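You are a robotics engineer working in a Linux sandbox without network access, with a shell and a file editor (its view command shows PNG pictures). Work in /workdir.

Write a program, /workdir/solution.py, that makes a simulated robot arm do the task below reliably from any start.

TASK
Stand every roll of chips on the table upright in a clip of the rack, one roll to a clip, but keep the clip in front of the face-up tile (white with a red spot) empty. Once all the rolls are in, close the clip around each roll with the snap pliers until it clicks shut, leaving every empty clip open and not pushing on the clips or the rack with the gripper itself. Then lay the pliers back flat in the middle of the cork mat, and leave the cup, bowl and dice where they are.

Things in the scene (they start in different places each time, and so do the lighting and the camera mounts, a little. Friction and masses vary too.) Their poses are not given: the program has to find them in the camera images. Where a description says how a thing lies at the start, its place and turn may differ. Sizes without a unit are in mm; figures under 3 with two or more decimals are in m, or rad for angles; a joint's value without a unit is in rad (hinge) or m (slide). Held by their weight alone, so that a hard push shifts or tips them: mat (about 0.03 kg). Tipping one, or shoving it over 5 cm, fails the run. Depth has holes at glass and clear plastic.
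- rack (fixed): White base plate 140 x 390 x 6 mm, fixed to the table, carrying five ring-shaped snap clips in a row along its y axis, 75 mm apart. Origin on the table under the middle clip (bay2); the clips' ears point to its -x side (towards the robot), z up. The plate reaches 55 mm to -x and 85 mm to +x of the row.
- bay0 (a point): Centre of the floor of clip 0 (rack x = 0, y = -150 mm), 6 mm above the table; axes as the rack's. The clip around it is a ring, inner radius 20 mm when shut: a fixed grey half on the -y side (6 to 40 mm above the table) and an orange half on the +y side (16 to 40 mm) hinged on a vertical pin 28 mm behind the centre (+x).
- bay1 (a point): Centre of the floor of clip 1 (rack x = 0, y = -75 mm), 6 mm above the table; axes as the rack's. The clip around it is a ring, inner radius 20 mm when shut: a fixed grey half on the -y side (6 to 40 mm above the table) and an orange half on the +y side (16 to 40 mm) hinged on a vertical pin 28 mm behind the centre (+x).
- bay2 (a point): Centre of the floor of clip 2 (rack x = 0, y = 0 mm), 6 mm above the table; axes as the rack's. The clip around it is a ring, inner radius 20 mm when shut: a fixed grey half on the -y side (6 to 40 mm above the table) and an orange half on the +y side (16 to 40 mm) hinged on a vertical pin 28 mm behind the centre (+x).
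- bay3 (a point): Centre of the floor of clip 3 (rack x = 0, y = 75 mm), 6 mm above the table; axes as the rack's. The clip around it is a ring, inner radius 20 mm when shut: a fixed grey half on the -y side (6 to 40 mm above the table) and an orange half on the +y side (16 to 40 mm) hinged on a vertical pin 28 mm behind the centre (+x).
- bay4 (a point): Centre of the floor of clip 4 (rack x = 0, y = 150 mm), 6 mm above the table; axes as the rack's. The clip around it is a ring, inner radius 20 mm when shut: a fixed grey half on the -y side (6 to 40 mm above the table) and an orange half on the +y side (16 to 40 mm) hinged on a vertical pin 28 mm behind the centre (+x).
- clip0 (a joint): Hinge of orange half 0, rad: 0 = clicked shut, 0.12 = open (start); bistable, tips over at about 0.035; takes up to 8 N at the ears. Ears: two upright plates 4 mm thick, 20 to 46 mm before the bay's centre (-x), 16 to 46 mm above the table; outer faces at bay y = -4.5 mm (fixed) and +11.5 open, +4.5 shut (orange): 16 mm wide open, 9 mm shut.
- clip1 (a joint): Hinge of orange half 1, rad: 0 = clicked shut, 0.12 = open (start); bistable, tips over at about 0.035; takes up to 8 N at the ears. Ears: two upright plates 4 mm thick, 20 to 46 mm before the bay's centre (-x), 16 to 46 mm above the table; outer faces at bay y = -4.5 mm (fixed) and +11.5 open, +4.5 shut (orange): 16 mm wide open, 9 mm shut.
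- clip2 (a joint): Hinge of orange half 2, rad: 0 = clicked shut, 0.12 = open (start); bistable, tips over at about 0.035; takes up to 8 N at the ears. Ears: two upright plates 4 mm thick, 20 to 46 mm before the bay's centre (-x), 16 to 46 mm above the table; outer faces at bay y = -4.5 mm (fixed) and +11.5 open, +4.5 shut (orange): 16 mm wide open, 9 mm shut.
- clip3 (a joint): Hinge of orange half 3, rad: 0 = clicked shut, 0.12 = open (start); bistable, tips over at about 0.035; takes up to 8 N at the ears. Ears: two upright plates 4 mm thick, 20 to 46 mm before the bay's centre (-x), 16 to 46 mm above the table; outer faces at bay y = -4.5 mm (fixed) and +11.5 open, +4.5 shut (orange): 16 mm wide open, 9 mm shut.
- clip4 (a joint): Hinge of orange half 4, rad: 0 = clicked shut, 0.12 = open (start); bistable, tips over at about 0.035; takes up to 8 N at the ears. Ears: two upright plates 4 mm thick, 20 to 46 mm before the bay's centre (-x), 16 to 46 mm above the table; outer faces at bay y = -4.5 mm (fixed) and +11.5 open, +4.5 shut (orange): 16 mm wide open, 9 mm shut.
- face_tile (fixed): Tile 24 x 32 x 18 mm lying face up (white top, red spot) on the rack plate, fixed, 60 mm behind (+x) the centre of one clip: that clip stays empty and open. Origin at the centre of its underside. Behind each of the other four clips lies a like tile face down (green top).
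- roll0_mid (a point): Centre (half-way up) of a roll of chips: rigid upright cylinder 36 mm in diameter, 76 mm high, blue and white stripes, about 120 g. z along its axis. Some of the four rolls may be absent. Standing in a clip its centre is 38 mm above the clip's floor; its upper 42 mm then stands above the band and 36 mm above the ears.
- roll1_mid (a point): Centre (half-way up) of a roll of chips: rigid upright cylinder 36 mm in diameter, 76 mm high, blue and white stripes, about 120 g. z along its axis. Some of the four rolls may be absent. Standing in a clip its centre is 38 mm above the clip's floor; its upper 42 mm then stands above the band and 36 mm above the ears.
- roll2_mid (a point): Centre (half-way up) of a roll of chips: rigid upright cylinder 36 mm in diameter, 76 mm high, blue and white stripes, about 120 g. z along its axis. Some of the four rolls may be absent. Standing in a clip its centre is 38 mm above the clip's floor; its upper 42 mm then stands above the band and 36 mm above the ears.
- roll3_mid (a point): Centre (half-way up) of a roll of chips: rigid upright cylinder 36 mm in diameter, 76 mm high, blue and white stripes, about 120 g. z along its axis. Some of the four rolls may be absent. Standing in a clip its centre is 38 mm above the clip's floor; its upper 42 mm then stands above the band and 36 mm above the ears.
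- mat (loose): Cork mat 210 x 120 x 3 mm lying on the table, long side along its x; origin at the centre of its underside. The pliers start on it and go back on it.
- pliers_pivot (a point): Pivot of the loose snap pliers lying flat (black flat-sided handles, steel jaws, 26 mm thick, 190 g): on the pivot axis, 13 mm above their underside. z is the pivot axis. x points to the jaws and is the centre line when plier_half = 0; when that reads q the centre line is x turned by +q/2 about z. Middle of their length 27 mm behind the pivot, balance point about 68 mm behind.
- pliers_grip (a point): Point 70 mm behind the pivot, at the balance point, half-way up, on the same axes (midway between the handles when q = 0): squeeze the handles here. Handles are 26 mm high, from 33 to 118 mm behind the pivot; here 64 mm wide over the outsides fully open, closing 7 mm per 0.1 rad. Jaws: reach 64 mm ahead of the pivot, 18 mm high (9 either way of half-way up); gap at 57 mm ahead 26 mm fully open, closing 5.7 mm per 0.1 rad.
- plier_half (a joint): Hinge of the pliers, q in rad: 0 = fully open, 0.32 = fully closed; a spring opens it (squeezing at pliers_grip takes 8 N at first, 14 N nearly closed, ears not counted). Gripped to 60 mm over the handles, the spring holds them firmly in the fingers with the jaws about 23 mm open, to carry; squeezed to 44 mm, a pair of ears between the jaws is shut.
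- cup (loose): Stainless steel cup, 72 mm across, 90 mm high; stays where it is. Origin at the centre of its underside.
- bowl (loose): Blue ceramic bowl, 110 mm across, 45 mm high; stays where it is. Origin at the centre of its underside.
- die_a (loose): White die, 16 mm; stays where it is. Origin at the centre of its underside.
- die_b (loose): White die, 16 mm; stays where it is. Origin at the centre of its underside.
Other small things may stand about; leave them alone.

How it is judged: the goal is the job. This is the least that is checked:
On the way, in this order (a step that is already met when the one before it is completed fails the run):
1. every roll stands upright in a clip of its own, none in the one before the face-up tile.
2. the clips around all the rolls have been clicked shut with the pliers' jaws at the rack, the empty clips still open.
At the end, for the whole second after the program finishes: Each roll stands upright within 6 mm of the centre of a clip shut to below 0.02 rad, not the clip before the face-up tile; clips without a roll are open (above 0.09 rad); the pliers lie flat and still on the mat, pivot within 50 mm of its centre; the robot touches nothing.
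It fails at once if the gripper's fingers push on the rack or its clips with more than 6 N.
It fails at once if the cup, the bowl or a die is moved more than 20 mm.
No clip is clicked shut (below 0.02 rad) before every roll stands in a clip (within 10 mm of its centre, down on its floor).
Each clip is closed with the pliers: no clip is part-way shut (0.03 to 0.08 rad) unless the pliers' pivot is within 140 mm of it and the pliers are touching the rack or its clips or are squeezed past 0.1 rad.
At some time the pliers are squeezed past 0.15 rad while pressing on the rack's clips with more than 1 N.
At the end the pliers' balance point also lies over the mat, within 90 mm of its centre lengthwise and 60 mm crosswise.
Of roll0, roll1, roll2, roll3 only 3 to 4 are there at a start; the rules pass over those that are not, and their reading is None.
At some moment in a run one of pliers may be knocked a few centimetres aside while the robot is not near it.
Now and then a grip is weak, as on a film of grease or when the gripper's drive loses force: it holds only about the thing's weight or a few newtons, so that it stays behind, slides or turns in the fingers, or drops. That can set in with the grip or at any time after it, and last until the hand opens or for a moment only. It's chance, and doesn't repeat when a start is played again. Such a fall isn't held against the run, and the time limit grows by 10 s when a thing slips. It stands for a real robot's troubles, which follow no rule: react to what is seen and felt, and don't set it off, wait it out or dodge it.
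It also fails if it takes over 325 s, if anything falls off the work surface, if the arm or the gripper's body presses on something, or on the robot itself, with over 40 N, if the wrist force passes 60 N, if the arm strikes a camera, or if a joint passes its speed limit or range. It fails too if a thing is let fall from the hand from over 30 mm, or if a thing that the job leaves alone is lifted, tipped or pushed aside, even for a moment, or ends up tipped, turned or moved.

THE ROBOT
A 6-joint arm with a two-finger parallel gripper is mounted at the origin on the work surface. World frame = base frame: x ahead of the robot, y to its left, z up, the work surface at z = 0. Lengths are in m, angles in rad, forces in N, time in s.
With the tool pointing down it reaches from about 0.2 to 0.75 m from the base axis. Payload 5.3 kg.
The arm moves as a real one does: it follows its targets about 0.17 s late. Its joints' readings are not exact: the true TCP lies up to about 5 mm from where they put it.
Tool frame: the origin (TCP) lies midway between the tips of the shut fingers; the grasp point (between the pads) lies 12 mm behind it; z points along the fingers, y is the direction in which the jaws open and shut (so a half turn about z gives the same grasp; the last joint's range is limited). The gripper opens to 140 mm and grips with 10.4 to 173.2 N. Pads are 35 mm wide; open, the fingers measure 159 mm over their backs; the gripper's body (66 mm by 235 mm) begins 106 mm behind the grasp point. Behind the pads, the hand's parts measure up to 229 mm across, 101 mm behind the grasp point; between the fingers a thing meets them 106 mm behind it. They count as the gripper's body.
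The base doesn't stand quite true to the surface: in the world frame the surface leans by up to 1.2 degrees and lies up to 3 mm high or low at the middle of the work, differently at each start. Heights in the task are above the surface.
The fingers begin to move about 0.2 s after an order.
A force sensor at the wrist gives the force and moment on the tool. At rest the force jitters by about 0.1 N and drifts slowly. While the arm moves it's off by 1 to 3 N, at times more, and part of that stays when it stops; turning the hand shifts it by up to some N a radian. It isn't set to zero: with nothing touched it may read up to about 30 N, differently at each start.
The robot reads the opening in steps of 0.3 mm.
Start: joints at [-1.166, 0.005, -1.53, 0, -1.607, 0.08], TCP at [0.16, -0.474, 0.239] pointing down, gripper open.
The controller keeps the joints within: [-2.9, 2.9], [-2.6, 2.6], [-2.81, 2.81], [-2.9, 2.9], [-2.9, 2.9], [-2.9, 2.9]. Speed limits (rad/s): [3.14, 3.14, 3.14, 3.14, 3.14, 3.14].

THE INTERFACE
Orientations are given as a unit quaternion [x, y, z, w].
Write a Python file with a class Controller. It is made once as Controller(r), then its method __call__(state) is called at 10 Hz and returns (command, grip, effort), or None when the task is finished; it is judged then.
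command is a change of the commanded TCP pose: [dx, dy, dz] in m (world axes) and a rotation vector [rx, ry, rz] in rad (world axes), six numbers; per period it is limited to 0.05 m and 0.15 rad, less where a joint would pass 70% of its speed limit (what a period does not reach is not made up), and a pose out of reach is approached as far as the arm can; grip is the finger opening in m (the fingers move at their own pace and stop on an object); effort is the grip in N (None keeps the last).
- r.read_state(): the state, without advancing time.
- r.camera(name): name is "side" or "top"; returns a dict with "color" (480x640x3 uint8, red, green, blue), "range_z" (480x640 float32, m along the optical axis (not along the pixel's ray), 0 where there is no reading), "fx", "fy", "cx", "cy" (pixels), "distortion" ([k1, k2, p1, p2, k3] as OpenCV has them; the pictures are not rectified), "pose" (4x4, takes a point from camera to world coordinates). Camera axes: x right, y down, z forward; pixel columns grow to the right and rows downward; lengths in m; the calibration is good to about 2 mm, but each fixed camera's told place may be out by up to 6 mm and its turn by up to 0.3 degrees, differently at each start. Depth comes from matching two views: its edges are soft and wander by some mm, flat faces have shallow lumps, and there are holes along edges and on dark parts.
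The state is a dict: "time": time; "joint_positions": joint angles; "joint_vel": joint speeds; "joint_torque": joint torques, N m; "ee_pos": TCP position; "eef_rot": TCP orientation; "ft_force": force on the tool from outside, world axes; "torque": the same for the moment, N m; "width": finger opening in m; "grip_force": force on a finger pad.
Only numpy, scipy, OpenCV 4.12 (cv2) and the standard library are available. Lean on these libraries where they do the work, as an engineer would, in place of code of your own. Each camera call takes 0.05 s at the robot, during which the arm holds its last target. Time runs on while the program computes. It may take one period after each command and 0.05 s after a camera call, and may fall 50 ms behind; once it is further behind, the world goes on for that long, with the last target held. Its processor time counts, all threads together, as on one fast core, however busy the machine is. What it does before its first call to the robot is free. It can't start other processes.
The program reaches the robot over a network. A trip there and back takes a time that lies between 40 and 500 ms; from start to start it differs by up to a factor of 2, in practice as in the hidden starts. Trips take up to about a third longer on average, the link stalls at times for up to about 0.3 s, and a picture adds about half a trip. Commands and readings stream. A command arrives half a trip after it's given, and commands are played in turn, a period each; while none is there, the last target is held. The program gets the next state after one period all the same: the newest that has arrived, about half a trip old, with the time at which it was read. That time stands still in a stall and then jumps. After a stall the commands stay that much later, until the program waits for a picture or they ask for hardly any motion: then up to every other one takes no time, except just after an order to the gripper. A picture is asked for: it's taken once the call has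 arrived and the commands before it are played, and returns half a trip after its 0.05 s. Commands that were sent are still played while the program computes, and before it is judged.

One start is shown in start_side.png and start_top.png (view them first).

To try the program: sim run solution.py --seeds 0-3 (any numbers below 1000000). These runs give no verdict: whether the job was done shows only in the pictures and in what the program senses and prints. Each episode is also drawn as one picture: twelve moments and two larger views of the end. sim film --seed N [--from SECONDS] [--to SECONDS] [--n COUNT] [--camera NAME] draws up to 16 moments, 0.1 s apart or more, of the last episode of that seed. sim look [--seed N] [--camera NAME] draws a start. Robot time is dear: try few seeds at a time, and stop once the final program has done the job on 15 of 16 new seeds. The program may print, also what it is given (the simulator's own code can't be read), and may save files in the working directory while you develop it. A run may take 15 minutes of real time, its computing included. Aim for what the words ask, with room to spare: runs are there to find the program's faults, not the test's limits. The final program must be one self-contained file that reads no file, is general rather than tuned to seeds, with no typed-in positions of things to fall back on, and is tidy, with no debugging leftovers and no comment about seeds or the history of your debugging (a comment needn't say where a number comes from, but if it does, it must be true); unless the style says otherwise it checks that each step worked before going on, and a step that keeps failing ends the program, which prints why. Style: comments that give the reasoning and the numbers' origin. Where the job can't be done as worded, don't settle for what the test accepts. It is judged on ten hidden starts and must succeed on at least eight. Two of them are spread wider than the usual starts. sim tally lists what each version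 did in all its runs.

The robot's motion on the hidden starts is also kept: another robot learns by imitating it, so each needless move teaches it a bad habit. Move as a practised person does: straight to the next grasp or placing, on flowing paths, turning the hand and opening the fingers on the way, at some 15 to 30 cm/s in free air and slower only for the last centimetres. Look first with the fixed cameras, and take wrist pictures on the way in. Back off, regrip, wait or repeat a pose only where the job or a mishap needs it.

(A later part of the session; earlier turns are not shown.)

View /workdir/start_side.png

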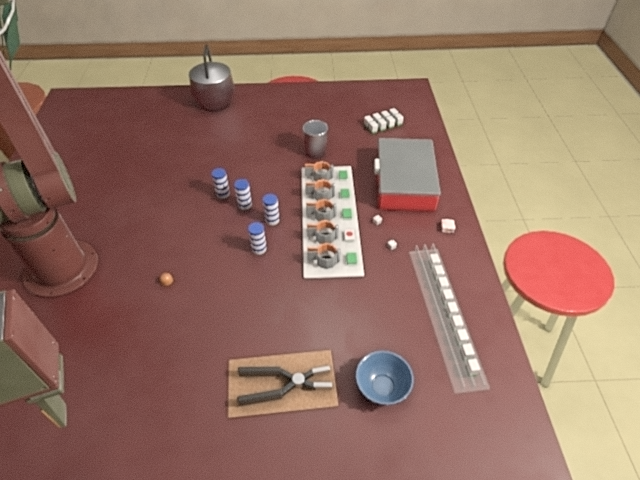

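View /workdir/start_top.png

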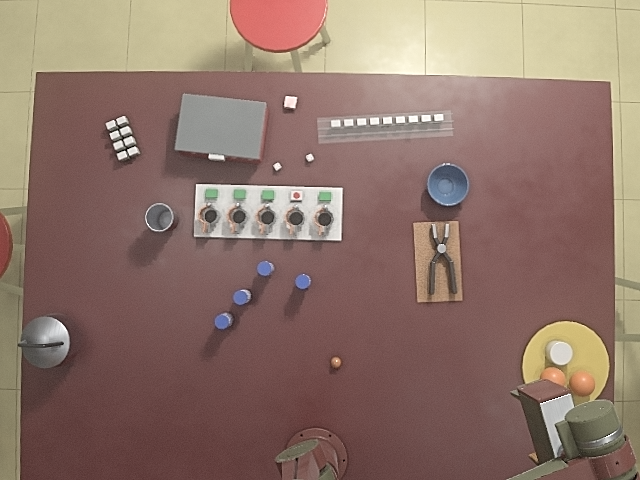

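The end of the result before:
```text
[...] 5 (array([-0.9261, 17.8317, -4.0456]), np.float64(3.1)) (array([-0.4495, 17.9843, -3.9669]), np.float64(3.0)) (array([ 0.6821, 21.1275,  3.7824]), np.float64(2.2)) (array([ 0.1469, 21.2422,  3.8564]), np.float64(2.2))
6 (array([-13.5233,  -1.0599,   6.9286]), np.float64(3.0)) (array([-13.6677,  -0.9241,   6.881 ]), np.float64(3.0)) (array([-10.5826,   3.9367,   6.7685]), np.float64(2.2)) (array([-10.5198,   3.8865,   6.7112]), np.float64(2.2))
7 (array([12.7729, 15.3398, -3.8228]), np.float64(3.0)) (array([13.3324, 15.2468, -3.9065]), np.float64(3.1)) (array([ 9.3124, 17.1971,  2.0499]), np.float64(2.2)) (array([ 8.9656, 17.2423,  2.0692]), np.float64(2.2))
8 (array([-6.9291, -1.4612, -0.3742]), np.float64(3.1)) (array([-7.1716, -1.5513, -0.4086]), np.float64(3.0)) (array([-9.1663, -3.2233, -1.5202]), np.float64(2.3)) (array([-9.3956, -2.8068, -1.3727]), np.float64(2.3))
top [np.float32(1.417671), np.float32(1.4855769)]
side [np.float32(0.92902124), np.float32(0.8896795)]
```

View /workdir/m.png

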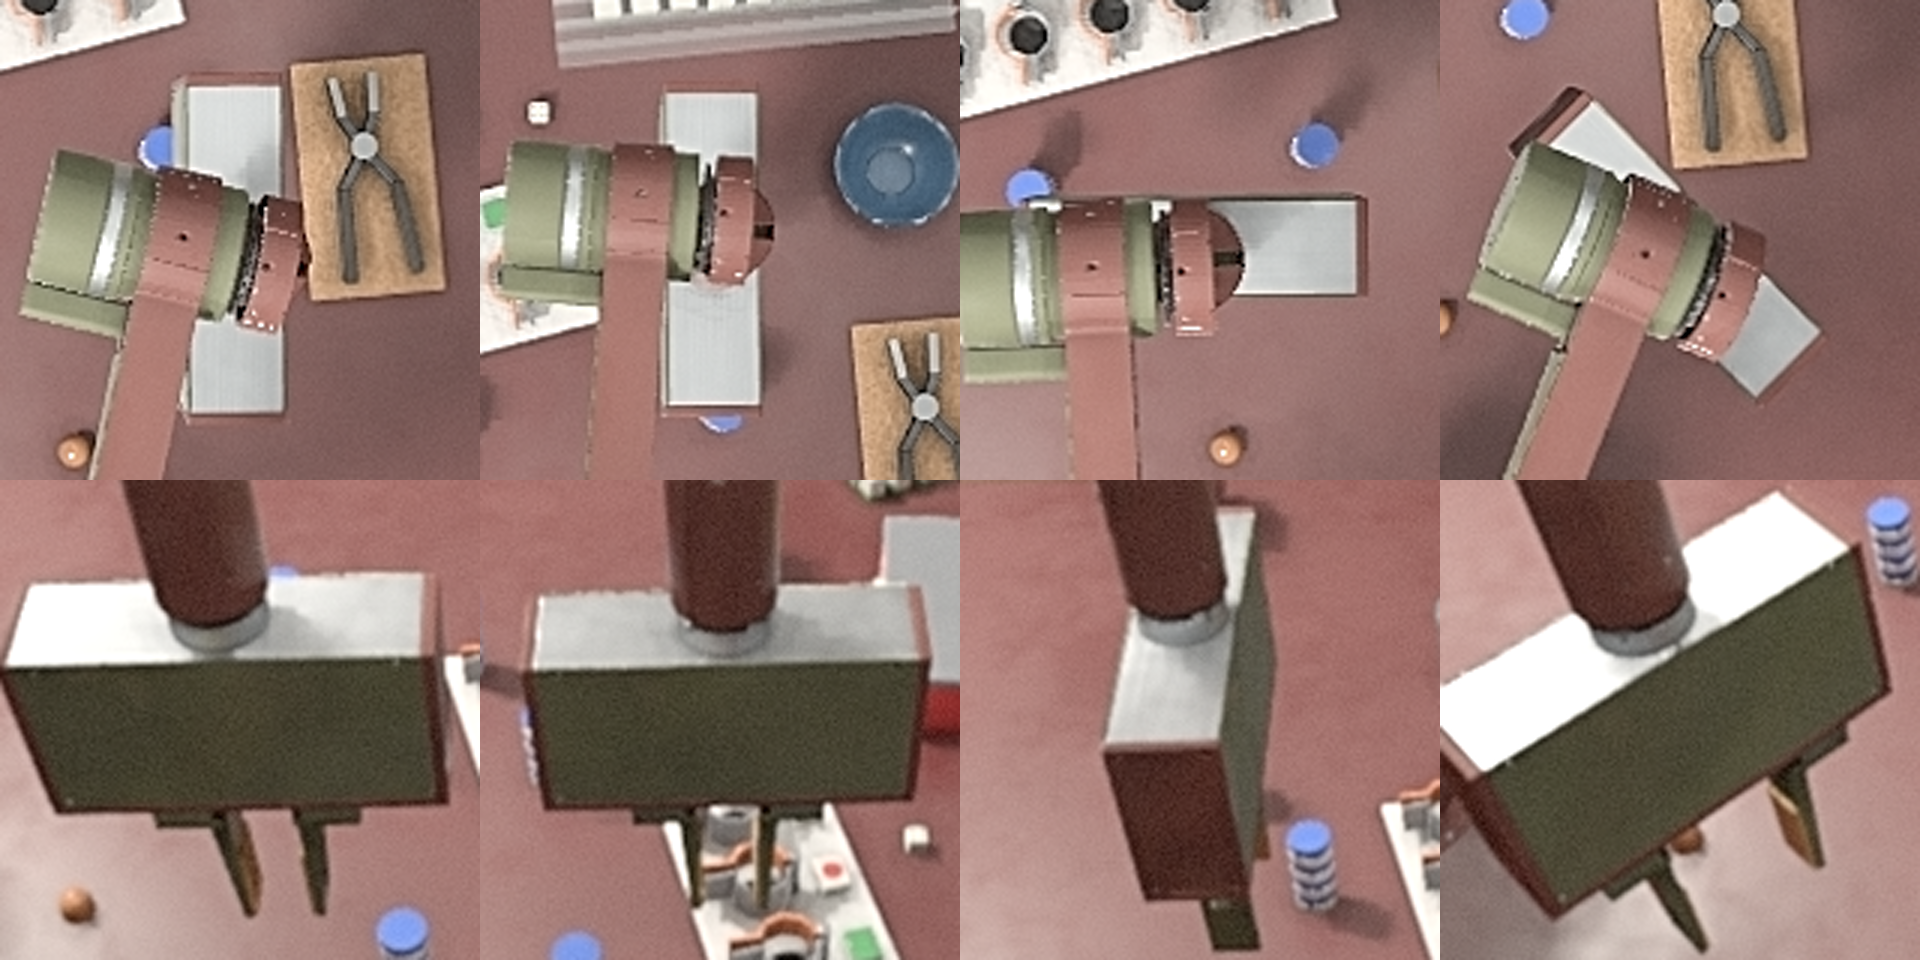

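```bash
cd /workdir; cat > vis.py <<'E'
import itertools

import cv2
import numpy as np
from scipy import ndimage
from scipy.optimize import least_squares
from scipy.spatial.transform import Rotation

cv2.setNumThreads(1)
UP = np.array([0.0, 0.0, 1.0])

def frame(pos, yaw=0.0, pitch=0.0, roll=0.0):
    T = np.eye(4)
    T[:3, :3] = Rotation.from_euler("ZYX", [yaw, pitch, roll]).as_matrix()
    T[:len(pos), 3] = pos
    return T

def apply(T, points):
    return np.asarray(points, float) @ T[:3, :3].T + T[:3, 3]

def sample(image, pixels):
    pixels = pixels.astype(np.float32)
    return cv2.remap(image, pixels[..., 0], pixels[..., 1], cv2.INTER_LINEAR, borderMode=cv2.BORDER_REPLICATE)

class Camera:
    def __init__(self, shot):
        self.K = np.array([[shot["fx"], 0, shot["cx"]], [0, shot["fy"], shot["cy"]], [0, 0, 1]])
        self.D = np.array(shot["distortion"], float)
        self.pose = np.array(shot["pose"], float)
        rows, cols = shot["range_z"].shape
        flat = cv2.initInverseRectificationMap(self.K, self.D, np.eye(3), np.eye(3), (cols, rows), cv2.CV_32FC2)[0]
        self.rays = np.dstack([flat, np.ones((rows, cols), np.float32)])
        self.load(shot)
    def load(self, shot):
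        self.rgb = shot["color"].astype(np.float32)
        self.depth = shot["range_z"]
    def cloud(self):
        P = cv2.transform(self.rays * self.depth[..., None], self.pose[:3])
        P[self.depth <= 0] = np.nan
        return P
    def project(self, points):
        local = (np.reshape(points, (-1, 3)) - self.pose[:3, 3]) @ self.pose[:3, :3]
        return cv2.projectPoints(local, np.zeros(3), np.zeros(3), self.K, self.D)[0][:, 0]
    def at_height(self, pixel, z):
        ray = self.pose[:3, :3] @ sample(self.rays, np.reshape(pixel, (1, 1, 2)))[0, 0]
        return self.pose[:3, 3] + ray * (z - self.pose[2, 3]) / ray[2]
    def sees(self, points, slack=0.03):
        px = self.project(points)
        z = (points - self.pose[:3, 3]) @ self.pose[:3, 2]
        d = ndimage.map_coordinates(self.depth, px[:, ::-1].T, order=0)
        return d > z - slack
    def ortho(self, image, T, size, res):
        C = np.linalg.inv(self.pose) @ T
        M = np.c_[C[:3, 0] * res, C[:3, 1] * res, C[:3, 3]]
        m = cv2.initUndistortRectifyMap(self.K, self.D, np.linalg.inv(M), np.eye(3), size, cv2.CV_32FC2)[0]
        return sample(image, m)
    def table_plane(self):
        P = self.cloud()[::3, ::3].reshape(-1, 3)
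        P = P[(np.hypot(P[:, 0]-.5, P[:, 1]) < 0.6) & (abs(P[:, 2]) < 0.04)]
        A = np.c_[P[:, :2], np.ones(len(P))]
        keep = np.ones(len(P), bool)
        for tol in (0.015, 0.008, 0.006, 0.006):
            plane = np.linalg.lstsq(A[keep], P[keep, 2], rcond=None)[0]
            keep = abs(P[:, 2] - A @ plane) < tol
        return plane

def plane_frame(plane, about=(0.5,0)):
    n = np.array([-plane[0], -plane[1], 1.0])
    T = np.eye(4)
    T[:3, :3] = Rotation.align_vectors([n], [UP])[0].as_matrix()
    T[:3, 3] = np.r_[about, plane @ np.r_[about, 1]] - T[:3, :3] @ np.r_[about, 0]
    return T

def outline(corners, z, step, trim=0.004, sides=None):
    """Edge samples (point, tangent) round a counter-clockwise polygon."""
    rows = []
    c = np.c_[np.array(corners, float), np.full(len(corners), z)]
    for i,(a, b) in enumerate(zip(c, np.roll(c, -1, 0))):
        if sides is not None and i not in sides: continue
        length = np.linalg.norm(b - a)
        t = (b - a) / length
        for s in np.linspace(trim, length - trim, max(2, int(length / step))):
            rows.append((a + s * t, t))
    return np.array(rows)

def box(x0, x1, y0, y1):
    return [(x0, y0), (x1, y0), (x1, y1), (x0, y1)]

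def circle(r, z, n=28):
    a = np.arange(n) * 2 * np.pi / n
    return np.stack([np.c_[r * np.cos(a), r * np.sin(a), np.full(n, z)], np.c_[-np.sin(a), np.cos(a), 0 * a]], 1)

def fit_edges(views, model, sigma, reaches, contrast=8.0):
    """views: (camera, feature image); model(x) -> edge samples Nx2x3"""
    sigma=np.array(sigma,float)
    x = np.zeros(len(sigma))
    for reach in reaches:
        E = model(x)
        dE = [(model(x + 1e-2 * d)[:, 0]) for d in np.diag(sigma)]
        rows, shifts, total = [], [], 0
        steps = np.arange(-reach - 0.75, reach + 0.76, 0.25)
        for cam, image in views:
            px = cam.project(E[:, 0])
            t = cam.project(E[:, 0] + 1e-3 * E[:, 1]) - px
            n = np.c_[-t[:, 1], t[:, 0]] / np.linalg.norm(t, axis=1)[:, None]
            prof = sample(image, px[:, None] + steps[:, None] * n[:, None])
            fall = -ndimage.gaussian_filter1d(prof, 2.0, axis=1, order=1, mode="nearest") * 4
            k = 1 + np.argmax(fall[:, 1:-1], 1)
            a, b, c = (fall[np.arange(len(k)), k + i] for i in (-1, 0, 1))
            vis = cam.sees(E[:, 0])
            ok = vis & (b > contrast) & (b > a) & (b > c)
            shift = steps[k] + 0.125 * (a - c) / np.minimum(a - 2 * b + c, -1e-6)
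            J = np.stack([((cam.project(d) - px) * n).sum(1) / 1e-2 for d in dE], 1)
            rows.append(J[ok]); shifts.append(shift[ok]); total += vis.sum()
        J, shift = np.vstack(rows), np.concatenate(shifts)
        u0 = x / sigma; u = np.zeros(len(x))
        for scale in np.geomspace(reach, 0.3, 8):
            w = 1 / (1 + ((shift - J @ u) / scale) ** 2) ** 2 / 0.5 ** 2
            u = np.linalg.solve((J.T * w) @ J + np.eye(len(x)), (J.T * w) @ shift - u0)
        x = x + u * sigma
    res = shift - J @ u
    return x, (abs(res) < 0.6).sum(), total, res

def placed(T, edges):
    return np.stack([apply(T, edges[:, 0]), edges[:, 1] @ T[:3, :3].T], 1)

def blobs(mask):
    n, lab, stats, cen = cv2.connectedComponentsWithStats(mask.astype(np.uint8))
    return [(cen[i], stats[i, 4], lab, i) for i in range(1, n)]

def find_rack(cam):
    r, g, b = cam.rgb.transpose(2, 0, 1)
    tiles = [cam.at_height(c, 0.024)[:2] for c, area, *_ in blobs(g - np.maximum(r, b) > 22) if 30 < area < 300]
    grey = cam.rgb.min(2)
    ys = 0.075 * np.arange(-2, 3)
    best = (-1e9, None)
    for a, c in itertools.permutations(tiles, 2):
        d = np.linalg.norm(c - a); k = round(d / 0.075)
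        if k < 2 or k > 4 or abs(d - 0.075 * k) > 0.008: continue
        yaw = np.arctan2(*(c - a)[::-1]) - np.pi / 2
        for i in range(5 - k):
            T = frame(a, yaw) @ frame((-0.06, -ys[i]))
            dark = sample(grey, cam.project(apply(T, [(0, y, .006) for y in ys]))[None])
            light = sample(grey, cam.project(apply(T, [(x, y + s, .006) for y in ys for x in (-.042, .075) for s in (-.03, .03)]))[None])
            score = light.mean() - dark.mean()
            if score > best[0]: best = (score, T)
    return best
E
cat > a3.py <<'E'
from vis import *
import pickle,time
np.set_printoptions(precision=2,suppress=True,linewidth=170)
def setup(d,verbose=True):
    cams=[Camera(d['top']),Camera(d['side'])]
    pl=[c.table_plane() for c in cams]
    for c,p in zip(cams,pl): c.pose=np.linalg.inv(plane_frame(p))@c.pose
    sc,T=find_rack(cams[0]); Ts=[]
    for c in cams:
        x,n,tot,res=fit_edges([(c,c.rgb.min(2))],lambda x:placed(T@frame(x[:2],x[2]),outline(box(-.055-x[3],.085+x[3],-.195-x[4],.195+x[4]),.006,.008) if 0 else E0+np.stack([np.c_[x[3]*NX,x[4]*NY,0*NX],0*E0[:,1]],1)),[.02,.02,.03,.003,.003],(9,3,1.5))
        if verbose:print('  ',round(sc),x*1000,n,tot,res.std().round(2))
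        Ts.append(T@frame(x[:2],x[2]))
    cams[1].pose=Ts[0]@np.linalg.inv(Ts[1])@cams[1].pose
    return cams,Ts[0],plane_frame(np.mean(pl,0))
E0=outline(box(-.055,.085,-.195,.195),.006,.008);NX=E0[:,1,1];NY=-E0[:,1,0]
if __name__=='__main__':
 for s in range(1,9):
    d=pickle.load(open(f'data/s{s}.pkl','rb'));t=time.time()
    cams,T,W=setup({n:d[n][0] for n in('top','side')});print(s,time.time()-t,T[:2,3])
    c=cams[0];blue=[c.rgb[...,2]-c.rgb[...,0]*.5-c.rgb[...,1]*.5 for c in cams]
    for cen,a,*_ in blobs(blue[0]>60):
        if 80<a<300:
            p=c.at_height(cen,.076);o=[]
            for cam,b in zip(cams,blue):
                x,n,tot,res=fit_edges([(cam,b+.5*cam.rgb[...,2])],lambda x:placed(frame(p+[x[0],x[1],0]),circle(.018+x[2],0)),[.01,.01,.003],(3,1.5));o+=[x*1000,n]
            print('   roll',p,*o)
E
python3 a3.py
```

```text
   177 [ 0.94  1.24 -1.86  0.28  0.34] 129 129 0.11
   177 [  2.95 -14.01  -3.97   1.11   1.52] 121 121 0.08
1 0.1784508228302002 [0.64 0.06]
   roll [ 0.51 -0.12  0.08] [-0.83  1.24  0.92] 23 [-0.42  0.62 -0.12] 25
   roll [0.48 0.13 0.08] [ 0.09  0.55 -0.15] 23 [ 0.47  0.93 -0.21] 21
   roll [0.4  0.26 0.08] [-1.1   0.41 -0.33] 23 [-0.31  0.89 -0.08] 22
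   156 [ 1.36 -0.15 -0.6   0.32  0.33] 130 130 0.12
   156 [-0.26  3.27  2.46 -0.05 -0.07] 106 122 0.38
2 0.16500377655029297 [0.63 0.13]
   roll [0.55 0.38 0.08] [ 0.2   1.12 -0.85] 20 [ 1.07 -0.85 -0.52] 17
   roll [0.52 0.07 0.08] [-0.16 -0.15  0.14] 19 [ 0.56  0.42 -1.04] 18
   roll [ 0.49 -0.12  0.08] [0.24 2.42 1.71] 21 [ 0.95  0.99 -0.27] 12
   roll [0.42 0.16 0.08] [ 0.16  0.27 -0.21] 20 [ 0.99  0.32 -0.4 ] 15
   144 [1.46 0.62 1.81 0.04 0.23] 130 130 0.13
   144 [2.85 4.42 0.46 0.27 0.8 ] 117 120 0.28
3 0.1569521427154541 [0.63 0.01]
   roll [0.56 0.39 0.08] [ 0.9   0.83 -0.08] 24 [0.01 0.75 0.33] 16
   roll [0.52 0.07 0.08] [ 0.06  0.32 -0.01] 13 [ 0.31  0.7  -0.48] 19
   roll [ 0.51 -0.04  0.08] [ 0.3   0.72 -0.12] 27 [0.98 1.48 0.01] 17
   roll [0.38 0.19 0.08] [0.38 0.24 0.05] 22 [ 0.54  0.59 -0.49] 16
   149 [ 0.34  0.92 -3.41  0.38  0.51] 130 130 0.13
   149 [ 0.78 -0.45  4.56  0.78  1.41] 109 116 0.09
4 0.14703989028930664 [0.62 0.02]
   roll [ 0.48 -0.06  0.08] [ 0.02  0.24 -0.07] 22 [-0.06  1.75 -0.16] 15
   roll [0.45 0.09 0.08] [ 0.18 -1.57  0.96] 17 [-0.46  1.9  -0.19] 22
   roll [0.4  0.22 0.08] [-0.38  0.39 -0.09] 22 [-0.67  2.04 -0.27] 15
   164 [ 1.49  0.51 -2.37  0.21  0.14] 128 128 0.12
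   164 [-0.23 -1.83  4.22  0.29  0.7 ] 121 123 0.25
5 0.16597533226013184 [0.64 0.12]
   roll [0.54 0.02 0.08] [-0.47 -0.09 -0.1 ] 18 [-0.09 -0.56 -1.22] 17
   roll [0.47 0.28 0.08] [-0.29  1.17 -0.58] 19 [ 0.89 -0.07 -0.41] 21
   roll [ 0.45 -0.02  0.08] [-0.04  0.09 -0.09] 15 [ 0.08 -0.27  0.28] 18
   roll [0.39 0.17 0.08] [-0.76  0.73 -0.41] 20 [ 0.17  0.34 -0.14] 19
   137 [ 0.27  0.87 -5.23  0.07 -0.25] 130 130 0.13
   137 [  4.93   6.17 -10.23   0.79   1.18] 120 121 0.19
6 0.161712646484375 [0.62 0.1 ]
   roll [0.41 0.36 0.08] [-0.69  1.26 -0.85] 21 [-0.65 -0.11  0.44] 14
   roll [0.4  0.16 0.08] [ 0.07 -0.23 -0.08] 20 [ 0.54 -0.   -0.1 ] 10
   roll [0.36 0.29 0.08] [-0.24  0.72 -0.42] 23 [ 0.38  0.32 -0.16] 22
   168 [ 1.2  -0.17  1.28  0.33  0.44] 130 130 0.1
   168 [-2.26  3.81  2.08  0.9   1.45] 120 122 0.24
7 0.17096805572509766 [0.59 0.14]
   roll [0.52 0.04 0.08] [-0.1  -1.04  0.2 ] 15 [ 1.24  0.92 -0.02] 15
   roll [0.45 0.14 0.08] [ 1.27 -0.54  0.69] 16 [ 0.94  0.93 -0.01] 18
   roll [ 0.45 -0.11  0.08] [0.48 1.63 0.72] 23 [ 0.78  1.94 -0.09] 19
   roll [0.39 0.17 0.08] [-0.35  0.74 -0.25] 19 [1.16 1.12 0.13] 15
   149 [1.37 0.19 4.14 0.36 0.36] 130 130 0.14
   149 [-1.13 -4.21  5.68  0.75  1.83] 120 122 0.19
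8 0.1597445011138916 [0.65 0.1 ]
   roll [0.47 0.07 0.08] [-0.07 -0.15  0.17] 22 [-0.05  1.75 -0.44] 20
   roll [ 0.46 -0.13  0.08] [-0.21 -0.36  0.17] 22 [-0.38  0.76 -0.27] 21
```

```bash
cd /workdir; cat > a4.py <<'E'
from a3 import *
np.set_printoptions(precision=2,suppress=True,linewidth=170)
log,pics=pickle.load(open('data/exp1.pkl','rb'))
cams,T,W=setup(pics[0])
H0=outline(box(-.033,.033,-.1115,.1115),0,.005,.003);HX=H0[:,1,1];HY=-H0[:,1,0]
for d in pics[1:]:
    for c,n in zip(cams,('top','side')):c.load(d[n])
    P=np.eye(4);P[:3,:3]=Rotation.from_quat(d['st']['eef_rot']).as_matrix();P[:3,3]=d['st']['ee_pos']
    P=np.linalg.inv(W)@P
    M=P@frame((0,0,-.248),0,0,np.pi)
    x,n,tot,res=fit_edges([(c,c.rgb.min(2)) for c in cams],lambda x:placed(frame(x[:3])@M@frame((0,0),x[3]),H0+np.stack([np.c_[x[4]*HX,x[5]*HY,0*HX],0*H0[:,1]],1)),[.01,.01,.01,.01,.003,.003],(9,3,1.5))
    print(P[:3,3]*1000,x*1000,n,tot,res.std().round(2))
ims=[];rs=[]
for s in range(1,9):
    d=pickle.load(open(f'data/s{s}.pkl','rb'))
    cams,T,W=setup({n:d[n][0] for n in('top','side')},0);c=cams[0]
    r,g,b=c.rgb.transpose(2,0,1);P=c.cloud()
    m=(g-b>22)&(r-g>20)&(abs(P[...,2])<.02)
    cen,a,lab,i=max(blobs(m),key=lambda t:t[1]);(cx,cy),(w,h),an=cv2.minAreaRect(P[lab==i][:,:2]);an=np.radians(an)+(np.pi/2 if w<h else 0);an=(an+np.pi/2)%np.pi-np.pi/2
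    print(s,cx,cy,w,h,an)
    if s<5: ims.append(np.hstack([cc.ortho(cc.rgb,frame((cx,cy,.029),an)@frame((-.12,.07),0,0,np.pi),(960,560),.00025) for cc in cams]))
    blue=c.rgb[...,2]-c.rgb[...,0]*.5-c.rgb[...,1]*.5
    for cen,a,*_ in blobs(blue>60):
        if 80<a<300:
            p=c.at_height(cen,.076);rs.append(np.vstack([cc.ortho(cc.rgb,frame(p)@frame((-.035,.035),0,0,np.pi),(140,140),.0005) for cc in cams]))
o=np.vstack(ims[:3])
for k in range(0,1920,80): o[:,k]*=.8
for k in range(0,o.shape[0],560):
  for j in range(40,560,80):o[k+j]*=.8
cv2.imwrite('m.png',o[...,::-1])
cv2.imwrite('m2.png',np.vstack([np.hstack(rs[:13]),np.hstack(rs[13:26])])[...,::-1])
E
python3 a4.py
```

View /workdir/m.png

View /workdir/m2.png

```text
   176 [ 0.79  1.06 -2.84  0.3   0.37] 130 130 0.11
   176 [  2.77 -14.15  -4.86   1.11   1.59] 120 124 0.3
[ 447.23 -149.84  150.54] [ -3.29   5.28   0.02 -12.25  -0.29  -2.43] 124 129 0.41
[ 627.97 -100.4   113.98] [ -3.34  10.18  -4.06 -12.74   1.28  -1.75] 98 105 0.3
[598.21 149.72 113.03] [-2.4  10.12 -3.55 -6.97  1.24 -1.6 ] 138 150 0.23
[598.76 149.99 113.05] [-2.06  9.12 -5.53 -9.13 -2.99 -0.82] 63 91 0.56
[447.24 -20.03 150.41] [ -1.65   9.49  -2.95 -19.15  -1.95  -0.83] 98 111 0.38
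[420.07 -20.13   2.23] [ -2.18   9.33  -2.82 -13.97  -1.77  -1.63] 97 104 0.32
[ 356.87 -199.68  148.88] [ -3.95   9.2   -3.4  -13.46  -0.12  -1.62] 109 122 0.32
[ 360.   -200.32    3.  ] [ -3.21   6.97  -0.23 -11.74  -0.43  -2.02] 104 117 0.28
[ 396.23 -200.24  199.74] [ -5.22  12.34  -4.68 -14.93   0.91   2.83] 110 135 0.4
[ 392.79 -199.15  194.48] [-2.99  8.1  -0.15 -4.15 -1.51 -2.61] 86 111 0.49
Traceback (most recent call last):
  File "/workdir/a4.py", line 19, in <module>
    cen,a,lab,i=max(blobs(m),key=lambda t:t[1]);(cx,cy),(w,h),an=cv2.minAreaRect(P[lab==i][:,:2]);an=np.radians(an)+(np.pi/2 if w<h else 0);an=(an+np.pi/2)%np.pi-np.pi/2
                                                                 ~~~~~~~~~~~~~~~^^^^^^^^^^^^^^^^^
cv2.error: OpenCV(4.12.0) /io/opencv/modules/imgproc/src/convhull.cpp:143: error: (-215:Assertion failed) total >= 0 && (depth == CV_32F || depth == CV_32S) in function 'convexHull'
```

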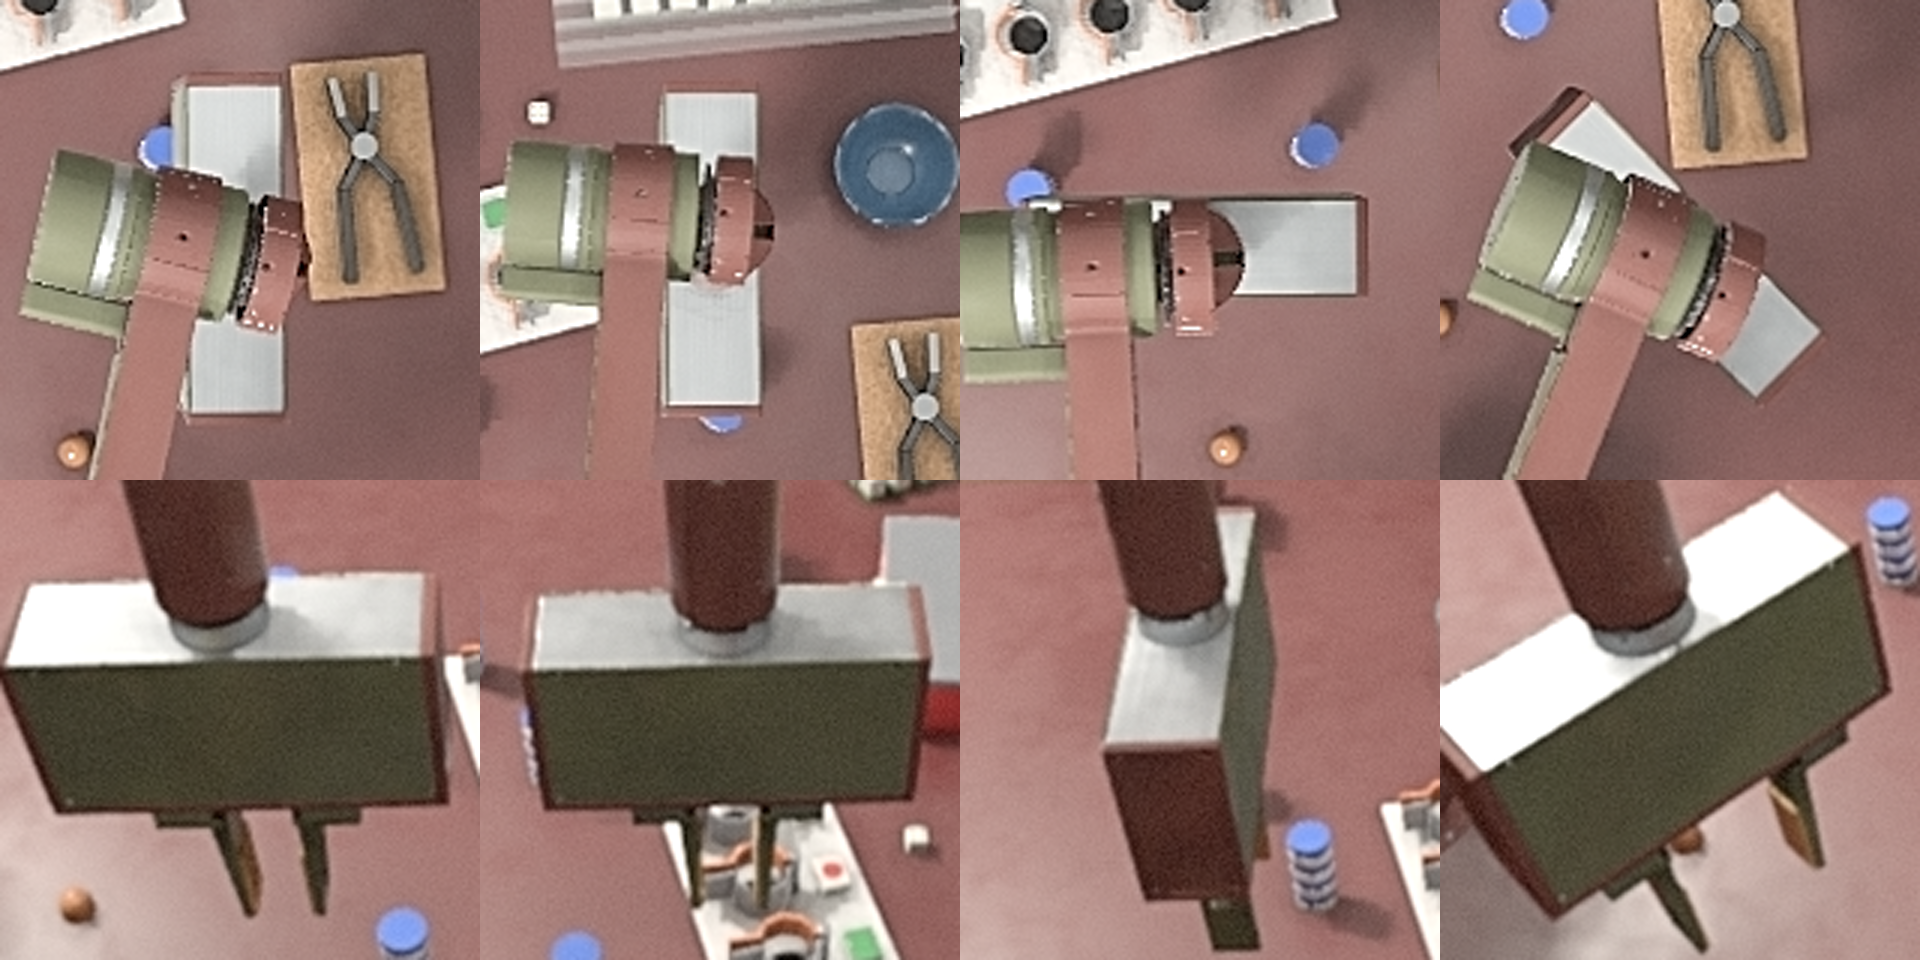

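```text
The path /workdir/m2.png does not exist. Please provide a valid path.
```

```bash
cd /workdir; sed -i 's/cv2.minAreaRect(P\[lab==i\]\[:,:2\])/cv2.minAreaRect(P[lab==i][:,:2].astype(np.float32))/; s/^    print(P\[:3,3\]\*1000.*/    hs.append(np.hstack([c.ortho(c.rgb,frame((-.003,.009,-.003))@M@frame((-.055,.14),0,0,np.pi),(220,560),.0005) for c in cams]))/; s/^for d in pics\[1:\]:/hs=[]\nfor d in pics[1:]:/; s/^ims=\[\];rs/cv2.imwrite("m3.png",np.vstack([np.hstack(hs[:4]),np.hstack(hs[4:8])])[...,::-1]);ims=[];rs/' a4.py; python3 a4.py
```

View /workdir/m.png

View /workdir/m2.png

View /workdir/m3.png

```text
   176 [ 0.79  1.06 -2.84  0.3   0.37] 130 130 0.11
   176 [  2.77 -14.15  -4.86   1.11   1.59] 120 124 0.3
1 0.48606300354003906 -0.3045539855957031 0.20903369784355164 0.12049467861652374 0.05706477606675353
2 0.28700312972068787 -0.6689594984054565 0.2520406246185303 0.18288058042526245 1.374648254081999
3 0.28355205059051514 -0.6711440086364746 0.24859477579593658 0.17752918601036072 1.3998702538178125
4 0.35591304302215576 -0.34284719824790955 0.12139132618904114 0.21070511639118195 -0.7619200681224458
5 0.4874951243400574 -0.22961919009685516 0.1183454692363739 0.20801123976707458 -0.5238121613806417
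6 0.4629242718219757 -0.31711921095848083 0.11722033470869064 0.20595958828926086 -0.10613708945180012
7 0.39594459533691406 -0.2725752890110016 0.11637027561664581 0.2043379247188568 -0.3487579889768524
8 0.48291486501693726 -0.3265092670917511 0.1208755299448967 0.20874589681625366 -0.08533473870302721
[ WARN:0@0.816] global loadsave.cpp:1063 imwrite_ Unsupported depth image for selected encoder is fallbacked to CV_8U.
```

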